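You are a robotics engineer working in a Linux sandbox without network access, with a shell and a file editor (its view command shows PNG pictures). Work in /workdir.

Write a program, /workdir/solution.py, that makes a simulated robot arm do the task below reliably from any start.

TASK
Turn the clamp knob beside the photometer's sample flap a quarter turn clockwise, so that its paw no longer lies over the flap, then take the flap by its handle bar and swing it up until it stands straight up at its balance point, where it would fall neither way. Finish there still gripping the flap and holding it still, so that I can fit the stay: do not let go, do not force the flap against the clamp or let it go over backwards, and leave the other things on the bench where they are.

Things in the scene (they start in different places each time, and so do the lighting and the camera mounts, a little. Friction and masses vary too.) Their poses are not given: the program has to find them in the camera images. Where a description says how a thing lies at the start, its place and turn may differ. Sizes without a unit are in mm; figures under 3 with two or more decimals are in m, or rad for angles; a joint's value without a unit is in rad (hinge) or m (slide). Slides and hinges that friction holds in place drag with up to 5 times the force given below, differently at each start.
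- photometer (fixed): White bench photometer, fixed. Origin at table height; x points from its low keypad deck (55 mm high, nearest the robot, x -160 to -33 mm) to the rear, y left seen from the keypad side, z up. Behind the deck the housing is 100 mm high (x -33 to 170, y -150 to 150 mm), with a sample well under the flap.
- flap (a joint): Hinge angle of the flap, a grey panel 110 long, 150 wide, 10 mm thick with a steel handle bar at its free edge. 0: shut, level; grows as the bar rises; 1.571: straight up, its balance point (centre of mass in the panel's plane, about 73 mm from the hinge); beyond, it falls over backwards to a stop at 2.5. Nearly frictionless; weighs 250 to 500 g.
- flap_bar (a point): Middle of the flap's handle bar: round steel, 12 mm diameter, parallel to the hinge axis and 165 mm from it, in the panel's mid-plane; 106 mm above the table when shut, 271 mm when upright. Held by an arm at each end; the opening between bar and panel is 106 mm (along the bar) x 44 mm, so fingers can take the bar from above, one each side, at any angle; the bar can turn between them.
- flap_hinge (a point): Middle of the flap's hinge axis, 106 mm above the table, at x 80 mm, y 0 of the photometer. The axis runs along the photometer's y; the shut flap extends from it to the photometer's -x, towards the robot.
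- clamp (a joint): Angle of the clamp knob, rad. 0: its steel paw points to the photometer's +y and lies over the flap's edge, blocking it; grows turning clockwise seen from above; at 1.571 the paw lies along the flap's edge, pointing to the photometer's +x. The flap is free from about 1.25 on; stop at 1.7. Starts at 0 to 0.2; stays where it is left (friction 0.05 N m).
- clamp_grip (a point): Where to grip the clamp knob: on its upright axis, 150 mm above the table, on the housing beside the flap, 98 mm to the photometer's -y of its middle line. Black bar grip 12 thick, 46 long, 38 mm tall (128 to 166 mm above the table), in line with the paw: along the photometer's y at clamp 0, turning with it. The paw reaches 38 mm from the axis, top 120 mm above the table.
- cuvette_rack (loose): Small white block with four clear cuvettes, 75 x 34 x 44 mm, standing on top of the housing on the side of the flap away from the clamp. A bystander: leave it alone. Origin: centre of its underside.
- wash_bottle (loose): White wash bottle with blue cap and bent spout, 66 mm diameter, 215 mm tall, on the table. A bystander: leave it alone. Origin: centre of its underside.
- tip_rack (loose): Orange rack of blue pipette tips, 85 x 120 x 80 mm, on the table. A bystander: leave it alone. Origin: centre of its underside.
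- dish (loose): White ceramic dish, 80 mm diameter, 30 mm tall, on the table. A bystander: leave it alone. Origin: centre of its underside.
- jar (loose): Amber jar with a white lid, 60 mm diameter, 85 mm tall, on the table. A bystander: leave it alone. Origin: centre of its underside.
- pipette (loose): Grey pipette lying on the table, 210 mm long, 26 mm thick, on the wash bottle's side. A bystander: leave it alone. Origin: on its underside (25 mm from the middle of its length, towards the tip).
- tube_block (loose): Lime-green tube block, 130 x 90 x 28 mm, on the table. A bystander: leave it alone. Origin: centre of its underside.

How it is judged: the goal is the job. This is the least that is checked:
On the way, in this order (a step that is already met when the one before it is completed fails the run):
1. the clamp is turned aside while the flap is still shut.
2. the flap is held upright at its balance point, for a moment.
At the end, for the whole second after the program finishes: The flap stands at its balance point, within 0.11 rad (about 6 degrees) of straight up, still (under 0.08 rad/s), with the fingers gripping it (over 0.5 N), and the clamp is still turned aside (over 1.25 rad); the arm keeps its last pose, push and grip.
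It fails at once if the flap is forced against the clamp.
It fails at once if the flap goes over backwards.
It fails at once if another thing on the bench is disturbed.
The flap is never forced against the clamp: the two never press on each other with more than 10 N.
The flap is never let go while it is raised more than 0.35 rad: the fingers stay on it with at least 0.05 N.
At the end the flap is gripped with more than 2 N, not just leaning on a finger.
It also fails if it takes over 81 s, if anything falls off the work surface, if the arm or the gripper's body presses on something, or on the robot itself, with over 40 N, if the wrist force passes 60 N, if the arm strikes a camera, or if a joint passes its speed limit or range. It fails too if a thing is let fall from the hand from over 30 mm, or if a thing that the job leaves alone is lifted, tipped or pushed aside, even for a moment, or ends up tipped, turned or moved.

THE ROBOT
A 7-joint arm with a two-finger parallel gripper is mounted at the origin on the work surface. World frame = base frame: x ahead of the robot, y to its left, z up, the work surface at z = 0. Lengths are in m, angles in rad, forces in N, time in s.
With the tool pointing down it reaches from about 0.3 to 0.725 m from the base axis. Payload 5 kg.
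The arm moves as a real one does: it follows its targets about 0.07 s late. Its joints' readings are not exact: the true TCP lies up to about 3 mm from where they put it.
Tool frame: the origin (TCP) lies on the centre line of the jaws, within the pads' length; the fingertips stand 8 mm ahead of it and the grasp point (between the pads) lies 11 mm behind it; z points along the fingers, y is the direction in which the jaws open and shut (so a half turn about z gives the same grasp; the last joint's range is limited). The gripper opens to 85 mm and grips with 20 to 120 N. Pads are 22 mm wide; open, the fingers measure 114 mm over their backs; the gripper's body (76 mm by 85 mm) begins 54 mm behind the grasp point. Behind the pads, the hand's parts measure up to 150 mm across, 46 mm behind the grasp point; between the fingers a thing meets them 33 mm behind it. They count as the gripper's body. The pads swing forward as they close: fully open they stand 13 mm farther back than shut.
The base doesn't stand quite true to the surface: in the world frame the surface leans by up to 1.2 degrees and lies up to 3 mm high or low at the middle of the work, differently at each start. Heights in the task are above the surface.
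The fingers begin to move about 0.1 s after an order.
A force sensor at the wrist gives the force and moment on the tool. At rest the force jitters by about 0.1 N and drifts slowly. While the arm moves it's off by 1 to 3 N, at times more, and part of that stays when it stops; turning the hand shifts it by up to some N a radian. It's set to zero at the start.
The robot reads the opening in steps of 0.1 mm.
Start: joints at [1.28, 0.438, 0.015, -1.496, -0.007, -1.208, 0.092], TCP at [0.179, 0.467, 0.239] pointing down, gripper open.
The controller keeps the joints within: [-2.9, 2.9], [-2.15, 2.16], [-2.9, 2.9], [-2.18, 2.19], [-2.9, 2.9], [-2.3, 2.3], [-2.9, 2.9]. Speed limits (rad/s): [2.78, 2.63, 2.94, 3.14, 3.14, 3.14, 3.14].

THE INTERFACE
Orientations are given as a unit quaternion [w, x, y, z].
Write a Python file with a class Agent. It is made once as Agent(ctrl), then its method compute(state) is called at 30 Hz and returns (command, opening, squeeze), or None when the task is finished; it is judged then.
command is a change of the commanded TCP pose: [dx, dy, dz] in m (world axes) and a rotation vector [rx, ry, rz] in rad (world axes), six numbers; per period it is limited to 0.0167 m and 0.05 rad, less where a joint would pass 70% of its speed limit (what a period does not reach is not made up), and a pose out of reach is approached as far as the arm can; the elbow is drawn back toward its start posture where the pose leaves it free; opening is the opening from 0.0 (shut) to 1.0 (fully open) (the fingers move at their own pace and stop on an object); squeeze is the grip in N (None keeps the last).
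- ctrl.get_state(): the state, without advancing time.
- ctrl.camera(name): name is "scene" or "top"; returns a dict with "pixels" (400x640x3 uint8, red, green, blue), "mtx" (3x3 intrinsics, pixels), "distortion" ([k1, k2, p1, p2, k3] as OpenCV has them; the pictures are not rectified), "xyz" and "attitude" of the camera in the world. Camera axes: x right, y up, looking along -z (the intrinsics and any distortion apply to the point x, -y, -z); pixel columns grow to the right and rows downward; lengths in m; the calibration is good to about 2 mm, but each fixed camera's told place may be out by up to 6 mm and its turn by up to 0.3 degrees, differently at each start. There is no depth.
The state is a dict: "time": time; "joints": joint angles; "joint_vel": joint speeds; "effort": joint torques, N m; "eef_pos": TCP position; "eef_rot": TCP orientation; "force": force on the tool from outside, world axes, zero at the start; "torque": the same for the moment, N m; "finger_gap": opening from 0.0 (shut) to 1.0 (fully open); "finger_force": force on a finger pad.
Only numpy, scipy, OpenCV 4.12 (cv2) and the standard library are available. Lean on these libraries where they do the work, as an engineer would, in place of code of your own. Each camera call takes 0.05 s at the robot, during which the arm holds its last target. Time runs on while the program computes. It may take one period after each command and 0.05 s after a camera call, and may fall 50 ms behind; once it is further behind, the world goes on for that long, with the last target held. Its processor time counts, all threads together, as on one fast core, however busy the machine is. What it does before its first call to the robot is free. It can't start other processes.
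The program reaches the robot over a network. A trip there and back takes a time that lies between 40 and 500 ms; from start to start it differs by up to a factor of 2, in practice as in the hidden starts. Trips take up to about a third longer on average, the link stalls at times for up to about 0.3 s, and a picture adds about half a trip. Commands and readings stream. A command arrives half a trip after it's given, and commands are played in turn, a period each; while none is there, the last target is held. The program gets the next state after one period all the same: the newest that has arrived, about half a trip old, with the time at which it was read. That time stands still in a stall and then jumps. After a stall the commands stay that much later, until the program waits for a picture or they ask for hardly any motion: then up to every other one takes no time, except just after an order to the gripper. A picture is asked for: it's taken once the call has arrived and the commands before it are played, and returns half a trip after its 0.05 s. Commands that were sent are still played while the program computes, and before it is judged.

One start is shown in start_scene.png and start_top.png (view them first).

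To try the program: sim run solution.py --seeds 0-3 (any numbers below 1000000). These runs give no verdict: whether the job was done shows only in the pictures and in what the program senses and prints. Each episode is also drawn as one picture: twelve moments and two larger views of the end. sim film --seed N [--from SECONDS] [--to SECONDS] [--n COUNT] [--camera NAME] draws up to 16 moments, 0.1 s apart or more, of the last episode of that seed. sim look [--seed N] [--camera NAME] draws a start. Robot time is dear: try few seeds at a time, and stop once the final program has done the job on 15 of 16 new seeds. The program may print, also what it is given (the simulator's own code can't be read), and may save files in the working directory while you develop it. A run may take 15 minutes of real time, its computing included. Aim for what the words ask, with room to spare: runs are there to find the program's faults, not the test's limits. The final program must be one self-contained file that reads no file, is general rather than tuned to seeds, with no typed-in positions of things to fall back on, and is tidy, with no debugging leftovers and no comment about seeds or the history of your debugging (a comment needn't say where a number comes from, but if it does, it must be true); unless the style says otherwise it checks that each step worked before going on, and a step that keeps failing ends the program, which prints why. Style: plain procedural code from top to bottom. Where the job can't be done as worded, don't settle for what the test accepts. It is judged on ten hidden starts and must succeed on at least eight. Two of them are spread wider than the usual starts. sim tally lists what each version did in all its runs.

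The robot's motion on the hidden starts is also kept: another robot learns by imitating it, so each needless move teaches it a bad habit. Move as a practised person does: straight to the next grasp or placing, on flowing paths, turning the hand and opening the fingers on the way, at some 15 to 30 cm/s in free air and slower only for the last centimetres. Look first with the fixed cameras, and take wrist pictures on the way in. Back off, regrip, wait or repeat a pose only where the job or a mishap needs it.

View /workdir/start_scene.png

View /workdir/start_top.png

```bash
cd /workdir; ls -la; sim --help; sim run --help; sim look --help; sim film --help; nproc; python3 -c "import cv2,scipy,numpy;print(cv2.__version__,scipy.__version__,numpy.__version__)"
```

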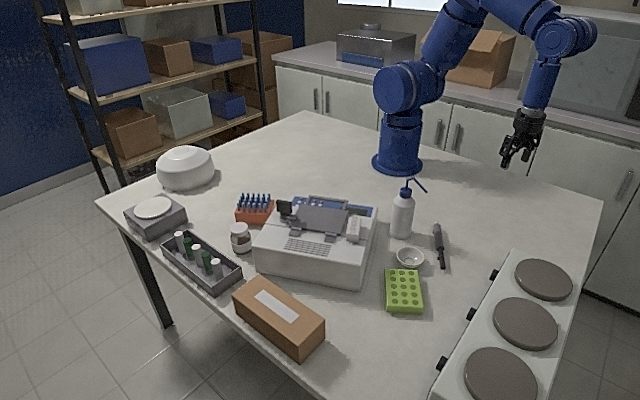

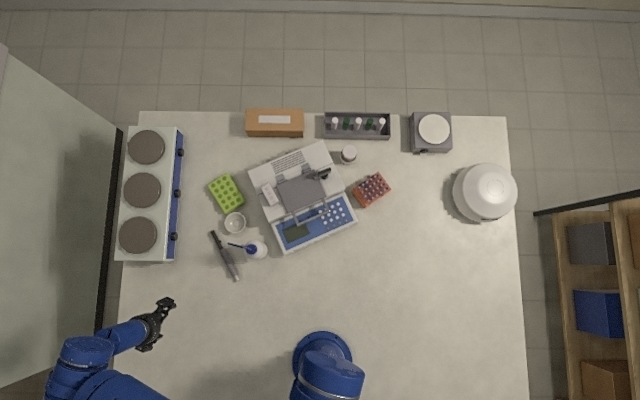

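```text
total 724
drwxr-xr-x  3 agent agent   4096 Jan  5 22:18 .
drwxr-xr-x 23 root  root    4096 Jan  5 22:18 ..
drwxr-xr-x  2 agent agent   4096 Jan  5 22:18 pics
-rw-r--r--  1 agent agent 410301 Jan  1  1970 start_scene.png
-rw-r--r--  1 agent agent 312979 Jan  1  1970 start_top.png
usage: sim [-h] {run,look,film,tally} ...

positional arguments:
  {run,look,film,tally}

options:
  -h, --help            show this help message and exit
usage: sim run [-h] [--seeds SEEDS] [--film] program

positional arguments:
  program

options:
  -h, --help     show this help message and exit
  --seeds SEEDS
  --film
usage: sim look [-h] [--seed SEED] [--camera CAMERA]

options:
  -h, --help       show this help message and exit
  --seed SEED
  --camera CAMERA
usage: sim film [-h] [--seed SEED] [--from START] [--to STOP] [--n N]
                [--camera CAMERA]

options:
  -h, --help       show this help message and exit
  --seed SEED
  --from START
  --to STOP
  --n N
  --camera CAMERA
4
4.12.0 1.16.1 2.3.5
```

```bash
cd /workdir; mkdir -p data; cat > grab.py <<'E'
import numpy as np, pickle, time, os
class Agent:
    def __init__(s, ctrl): s.c=ctrl
    def compute(s, st):
        d={'state':st}
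        for n in ('top','scene'):
            d[n]=s.c.camera(n); print(n, s.c.get_state()['time'])
        k='%.5f'%d['top']['xyz'][0]
        pickle.dump(d,open('data/g_%s.pkl'%k,'wb'))
        print(k, st)
        for n in ('top','scene'): print({a:b for a,b in d[n].items() if a!='pixels'})
        return None
E
time sim run grab.py --seeds 0-7; ls data pics
```

```text
seed 0: ran (1.89 s)
  peaks (forces smoothed over 0.04 s; joint_speed as a share of its limit): {'wrist_N': 0.04, 'joint_speed': 0.0}
  printed:
    top 0.2083
    scene 0.5167
    0.37023 {'time': 0.0, 'joints': array([ 1.2802893 ,  0.4381404 ,  0.01510949, -1.49680319, -0.00671541,
           -1.20802427,  0.09172108]), 'joint_vel': array([-0.00129986, -0.00061519, -0.00107538,  0.00016509,  0.00042878,
            0.00157835,  0.00033417]), 'effort': array([-4.05423283e-02, -5.30999849e+01, -3.63601970e+00,  1.87744738e+01,
           -1.11186638e+00, -5.46268437e-02,  9.81635192e-03]), 'eef_pos': array([0.17866528, 0.46659246, 0.23877488]), 'eef_rot': array([ 3.71317645e-04,  8.23891411e-01,  5.66747299e-01, -5.51907607e-04]), 'force': array([0., 0., 0.]), 'torque': array([-0.00229625, -0.0014853 , -0.00345393]), 'finger_force': 0.0, 'finger_gap': 0.9999999999999999}
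    {'mtx': array([[332.74655094,   0.        , 315.74188122],
           [  0.        , 332.74655094, 202.85882462],
           [  0.        ,   0.        ,   1.        ]]), 'distortion': array([-0.02337381,  0.        ,  0.        ,  0.        ,  0.        ]), 'xyz': array([0.37023145, 0.0259473 , 1.24168116]), 'attitude': array([-0.70223892, -0.05657331,  0.05045296,  0.70789439])}
    {'mtx': array([[359.1172371 ,   0.        , 320.97194599],
           [  0.        , 359.1172371 , 200.94811282],
           [  0.        ,   0.        ,   1.        ]]), 'distortion': array([-0.06770784,  0.        ,  0.        ,  0.        ,  0.        ]), 'xyz': array([1.23306172, 0.60438809, 0.75642104]), 'attitude': array([0.38116921, 0.20304889, 0.4061063 , 0.80533152])}
seed 1: ran (2.17 s)
  peaks (forces smoothed over 0.04 s; joint_speed as a share of its limit): {'wrist_N': 0.02, 'joint_speed': 0.0}
  printed:
    top 0.3167
    scene 0.7417
    0.37320 {'time': 0.0, 'joints': array([ 1.28031791,  0.43814141,  0.01509405, -1.49682199, -0.00670817,
           -1.20799284,  0.09169412]), 'joint_vel': array([-1.13015780e-03, -9.71722600e-05,  1.45737939e-03,  1.02985867e-03,
            6.58422008e-04,  8.47126087e-04,  6.36412846e-04]), 'effort': array([-9.44925792e-01, -5.21037081e+01, -3.77111930e+00,  1.89553880e+01,
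           -1.14612632e+00,  1.11489887e-03,  9.68990205e-03]), 'eef_pos': array([0.1786568 , 0.46659606, 0.23876888]), 'eef_rot': array([ 3.67526446e-04,  8.23880324e-01,  5.66763423e-01, -5.47573407e-04]), 'force': array([0., 0., 0.]), 'torque': array([ 0.00340837, -0.0077982 ,  0.00230718]), 'finger_force': 0.0, 'finger_gap': 0.9999999999999999}
    {'mtx': array([[332.74655094,   0.        , 315.74188122],
           [  0.        , 332.74655094, 202.85882462],
           [  0.        ,   0.        ,   1.        ]]), 'distortion': array([-0.02337381,  0.        ,  0.        ,  0.        ,  0.        ]), 'xyz': array([0.37319729, 0.05172602, 1.26289633]), 'attitude': array([-0.69812263, -0.05127402,  0.05053383,  0.7123497 ])}
    {'mtx': array([[359.1172371 ,   0.        , 320.97194599],
           [  0.        , 359.1172371 , 200.94811282],
           [  0.        ,   0.        ,   1.        ]]), 'distortion': array([-0.06770784,  0.        ,  0.        ,  0.        ,  0.        ]), 'xyz': array([1.24722162, 0.59213074, 0.69693971]), 'attitude': array([0.3890948 , 0.21509724, 0.41716617, 0.79266058])}
seed 2: ran (2.09 s)
  peaks (forces smoothed over 0.04 s; joint_speed as a share of its limit): {'wrist_N': 0.03, 'joint_speed': 0.0}
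  printed:
    top 0.2833
    scene 0.6667
    0.35928 {'time': 0.0, 'joints': array([ 1.28031746,  0.43815572,  0.01509825, -1.49680331, -0.00672693,
           -1.20797667,  0.09170342]), 'joint_vel': array([ 0.00079757,  0.00030975,  0.00064751, -0.00161455,  0.00108549,
            0.00134323, -0.00012266]), 'effort': array([ 1.69676189e-01, -7.23331659e+01, -3.60966369e+00,  1.87348307e+01,
           -1.09874610e+00, -6.57703233e-02, -1.69647122e-03]), 'eef_pos': array([0.17866482, 0.46660845, 0.23876849]), 'eef_rot': array([ 3.66934828e-04,  8.23880160e-01,  5.66763673e-01, -5.34689182e-04]), 'force': array([0., 0., 0.]), 'torque': array([ 0.00085839,  0.00447826, -0.00243903]), 'finger_force': 0.0, 'finger_gap': 0.9999999999999999}
    {'mtx': array([[332.74655094,   0.        , 315.74188122],
           [  0.        , 332.74655094, 202.85882462],
           [  0.        ,   0.        ,   1.        ]]), 'distortion': array([-0.02337381,  0.        ,  0.        ,  0.        ,  0.        ]), 'xyz': array([0.35927523, 0.04974562, 1.26442469]), 'attitude': array([ 0.71027295,  0.05202427, -0.0606606 , -0.69937551])}
    {'mtx': array([[359.1172371 ,   0.        , 320.97194599],
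           [  0.        , 359.1172371 , 200.94811282],
           [  0.        ,   0.        ,   1.        ]]), 'distortion': array([-0.06770784,  0.        ,  0.        ,  0.        ,  0.        ]), 'xyz': array([1.24949962, 0.60868547, 0.74328905]), 'attitude': array([0.38840408, 0.19411813, 0.41446894, 0.79979743])}
seed 3: ran (1.97 s)
  peaks (forces smoothed over 0.04 s; joint_speed as a share of its limit): {'wrist_N': 0.04, 'joint_speed': 0.0}
  printed:
    top 0.2417
    scene 0.575
    0.35167 {'time': 0.0, 'joints': array([ 1.2802897 ,  0.43815096,  0.01507479, -1.4968058 , -0.00669792,
           -1.20799567,  0.09170778]), 'joint_vel': array([ 0.00018529,  0.00066981, -0.00018843, -0.00087042, -0.00026262,
           -0.00060334,  0.00022429]), 'effort': array([ 1.07455531e+00, -7.20678880e+01, -3.19063467e+00,  1.87559001e+01,
           -1.04670568e+00, -4.87461277e-02,  1.18460474e-02]), 'eef_pos': array([0.17867663, 0.46659226, 0.23876982]), 'eef_rot': array([ 3.65755605e-04,  8.23898199e-01,  5.66737439e-01, -5.46653061e-04]), 'force': array([0., 0., 0.]), 'torque': array([-0.00226842, -0.00315352, -0.00482227]), 'finger_force': 0.0, 'finger_gap': 0.9999999999999999}
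    {'mtx': array([[332.74655094,   0.        , 315.74188122],
           [  0.        , 332.74655094, 202.85882462],
           [  0.        ,   0.        ,   1.        ]]), 'distortion': array([-0.02337381,  0.        ,  0.        ,  0.        ,  0.        ]), 'xyz': array([0.35167388, 0.04322544, 1.26063576]), 'attitude': array([ 0.71311378,  0.05648783, -0.04645602, -0.69722285])}
    {'mtx': array([[359.1172371 ,   0.        , 320.97194599],
           [  0.        , 359.1172371 , 200.94811282],
           [  0.        ,   0.        ,   1.        ]]), 'distortion': array([-0.06770784,  0.        ,  0.        ,  0.        ,  0.        ]), 'xyz': array([1.23659528, 0.59922025, 0.74970835]), 'attitude': array([0.39202226, 0.19115921, 0.40943681, 0.80133526])}
seed 4: ran (2.02 s)
  peaks (forces smoothed over 0.04 s; joint_speed as a share of its limit): {'wrist_N': 0.02, 'joint_speed': 0.0}
  printed:
    top 0.2583
    scene 0.625
    0.36824 {'time': 0.0, 'joints': array([ 1.28031647,  0.43814133,  0.01509604, -1.49680081, -0.00670653,
           -1.20800105,  0.09167847]), 'joint_vel': array([-0.00041121, -0.00068545, -0.0008196 ,  0.00015239,  0.00053691,
           -0.00023706, -0.00012723]), 'effort': array([-6.78119642e-01, -7.06517738e+01, -3.66489186e+00,  2.61445125e+01,
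           -1.14243066e+00,  1.50611313e-02, -4.41187898e-03]), 'eef_pos': array([0.17865807, 0.46660326, 0.23877545]), 'eef_rot': array([ 3.62449602e-04,  8.23875995e-01,  5.66769723e-01, -5.43300243e-04]), 'force': array([0., 0., 0.]), 'torque': array([ 0.00895697, -0.00643327,  0.00961876]), 'finger_force': 0.0, 'finger_gap': 0.9999999999999999}
    {'mtx': array([[332.74655094,   0.        , 315.74188122],
           [  0.        , 332.74655094, 202.85882462],
           [  0.        ,   0.        ,   1.        ]]), 'distortion': array([-0.02337381,  0.        ,  0.        ,  0.        ,  0.        ]), 'xyz': array([0.36823687, 0.04170844, 1.2686278 ]), 'attitude': array([ 0.70893257,  0.05727914, -0.04932774, -0.70121358])}
    {'mtx': array([[359.1172371 ,   0.        , 320.97194599],
           [  0.        , 359.1172371 , 200.94811282],
           [  0.        ,   0.        ,   1.        ]]), 'distortion': array([-0.06770784,  0.        ,  0.        ,  0.        ,  0.        ]), 'xyz': array([1.25748934, 0.6311557 , 0.72692627]), 'attitude': array([0.39092854, 0.20929652, 0.42516007, 0.78905561])}
seed 5: ran (2.09 s)
  peaks (forces smoothed over 0.04 s; joint_speed as a share of its limit): {'wrist_N': 0.02, 'joint_speed': 0.0}
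  printed:
    top 0.2833
    scene 0.675
    0.36271 {'time': 0.0, 'joints': array([ 1.28030885,  0.43814292,  0.0150938 , -1.49682491, -0.00670599,
           -1.20801197,  0.09167398]), 'joint_vel': array([-7.19886366e-04, -1.38116050e-03,  2.87191518e-04,  5.13573304e-06,
            6.46194407e-04, -1.76693797e-03, -8.17470186e-04]), 'effort': array([-2.71655209e-02, -7.25090572e+01, -3.71606688e+00,  1.86977329e+01,
           -1.11863419e+00, -7.51661964e-02,  1.41612636e-02]), 'eef_pos': array([0.17865819, 0.46658661, 0.2387671 ]), 'eef_rot': array([ 3.74291921e-04,  8.23877458e-01,  5.66767575e-01, -5.57263829e-04]), 'force': array([0., 0., 0.]), 'torque': array([-0.00075697,  0.00202616,  0.00324796]), 'finger_force': 0.0, 'finger_gap': 0.9999999999999999}
    {'mtx': array([[332.74655094,   0.        , 315.74188122],
           [  0.        , 332.74655094, 202.85882462],
           [  0.        ,   0.        ,   1.        ]]), 'distortion': array([-0.02337381,  0.        ,  0.        ,  0.        ,  0.        ]), 'xyz': array([0.36271237, 0.04068909, 1.25049324]), 'attitude': array([-0.69948791, -0.05167013,  0.05226644,  0.71085518])}
    {'mtx': array([[359.1172371 ,   0.        , 320.97194599],
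           [  0.        , 359.1172371 , 200.94811282],
           [  0.        ,   0.        ,   1.        ]]), 'distortion': array([-0.06770784,  0.        ,  0.        ,  0.        ,  0.        ]), 'xyz': array([1.23939709, 0.58789233, 0.74188118]), 'attitude': array([0.36949435, 0.20742105, 0.40889073, 0.80824427])}
seed 6: ran (2.1 s)
  peaks (forces smoothed over 0.04 s; joint_speed as a share of its limit): {'wrist_N': 0.02, 'joint_speed': 0.0}
  printed:
    top 0.2833
    scene 0.6833
    0.40732 {'time': 0.0, 'joints': array([ 1.28030086,  0.43812889,  0.01509508, -1.49681555, -0.00672787,
           -1.20798303,  0.09169777]), 'joint_vel': array([ 1.11078613e-04, -7.04425933e-04, -5.90830691e-04,  6.72240699e-04,
            6.16676825e-04, -6.90194808e-04, -8.33147257e-06]), 'effort': array([-8.11772045e-01, -7.11164876e+01, -3.79247795e+00,  1.88930214e+01,
           -1.15944008e+00, -1.56018913e-02,  2.15479989e-03]), 'eef_pos': array([0.17867275, 0.46659927, 0.2387782 ]), 'eef_rot': array([ 3.65311770e-04,  8.23883963e-01,  5.66758149e-01, -5.30697591e-04]), 'force': array([0., 0., 0.]), 'torque': array([0.00394056, 0.00143401, 0.00182766]), 'finger_force': 0.0, 'finger_gap': 0.9999999999999999}
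    {'mtx': array([[332.74655094,   0.        , 315.74188122],
           [  0.        , 332.74655094, 202.85882462],
           [  0.        ,   0.        ,   1.        ]]), 'distortion': array([-0.02337381,  0.        ,  0.        ,  0.        ,  0.        ]), 'xyz': array([0.40731889, 0.03181877, 1.25794042]), 'attitude': array([ 0.71025427,  0.04333928, -0.04250387, -0.70132303])}
    {'mtx': array([[359.1172371 ,   0.        , 320.97194599],
           [  0.        , 359.1172371 , 200.94811282],
           [  0.        ,   0.        ,   1.        ]]), 'distortion': array([-0.06770784,  0.        ,  0.        ,  0.        ,  0.        ]), 'xyz': array([1.24497662, 0.60440895, 0.73459683]), 'attitude': array([0.3858579 , 0.20722562, 0.41244284, 0.79878791])}
seed 7: ran (1.92 s)
  peaks (forces smoothed over 0.04 s; joint_speed as a share of its limit): {'wrist_N': 0.03, 'joint_speed': 0.0}
  printed:
    top 0.225
    scene 0.5417
    0.33744 {'time': 0.0, 'joints': array([ 1.28028397,  0.43815899,  0.01508562, -1.49682948, -0.00671061,
           -1.20800707,  0.09169686]), 'joint_vel': array([ 5.14906618e-05,  1.27107382e-04,  1.05884814e-03, -6.87438164e-04,
            5.16268111e-04,  7.30378518e-04, -4.67291448e-04]), 'effort': array([ 5.16846086e-01, -7.26497923e+01, -3.53876773e+00,  2.57964472e+01,
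           -1.08805426e+00, -9.02429911e-02,  1.05765016e-02]), 'eef_pos': array([0.17867429, 0.46657788, 0.23875838]), 'eef_rot': array([ 3.82234690e-04,  8.23892615e-01,  5.66745532e-01, -5.60935138e-04]), 'force': array([0., 0., 0.]), 'torque': array([-0.00481014,  0.00322128,  0.00872665]), 'finger_force': 0.0, 'finger_gap': 0.9999999999999999}
    {'mtx': array([[332.74655094,   0.        , 315.74188122],
           [  0.        , 332.74655094, 202.85882462],
           [  0.        ,   0.        ,   1.        ]]), 'distortion': array([-0.02337381,  0.        ,  0.        ,  0.        ,  0.        ]), 'xyz': array([0.33743776, 0.02071298, 1.24353271]), 'attitude': array([ 0.71389278,  0.07235302, -0.05072157, -0.6946578 ])}
    {'mtx': array([[359.1172371 ,   0.        , 320.97194599],
           [  0.        , 359.1172371 , 200.94811282],
           [  0.        ,   0.        ,   1.        ]]), 'distortion': array([-0.06770784,  0.        ,  0.        ,  0.        ,  0.        ]), 'xyz': array([1.2203118 , 0.58393982, 0.72536471]), 'attitude': array([0.39105644, 0.19534063, 0.41542998, 0.79770598])}
8 run
data:
g_0.33744.pkl
g_0.35167.pkl
g_0.35928.pkl
g_0.36271.pkl
g_0.36824.pkl
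g_0.37023.pkl
g_0.37320.pkl
g_0.40732.pkl

pics:

real	0m7.003s
user	0m0.018s
sys	0m0.009s
```

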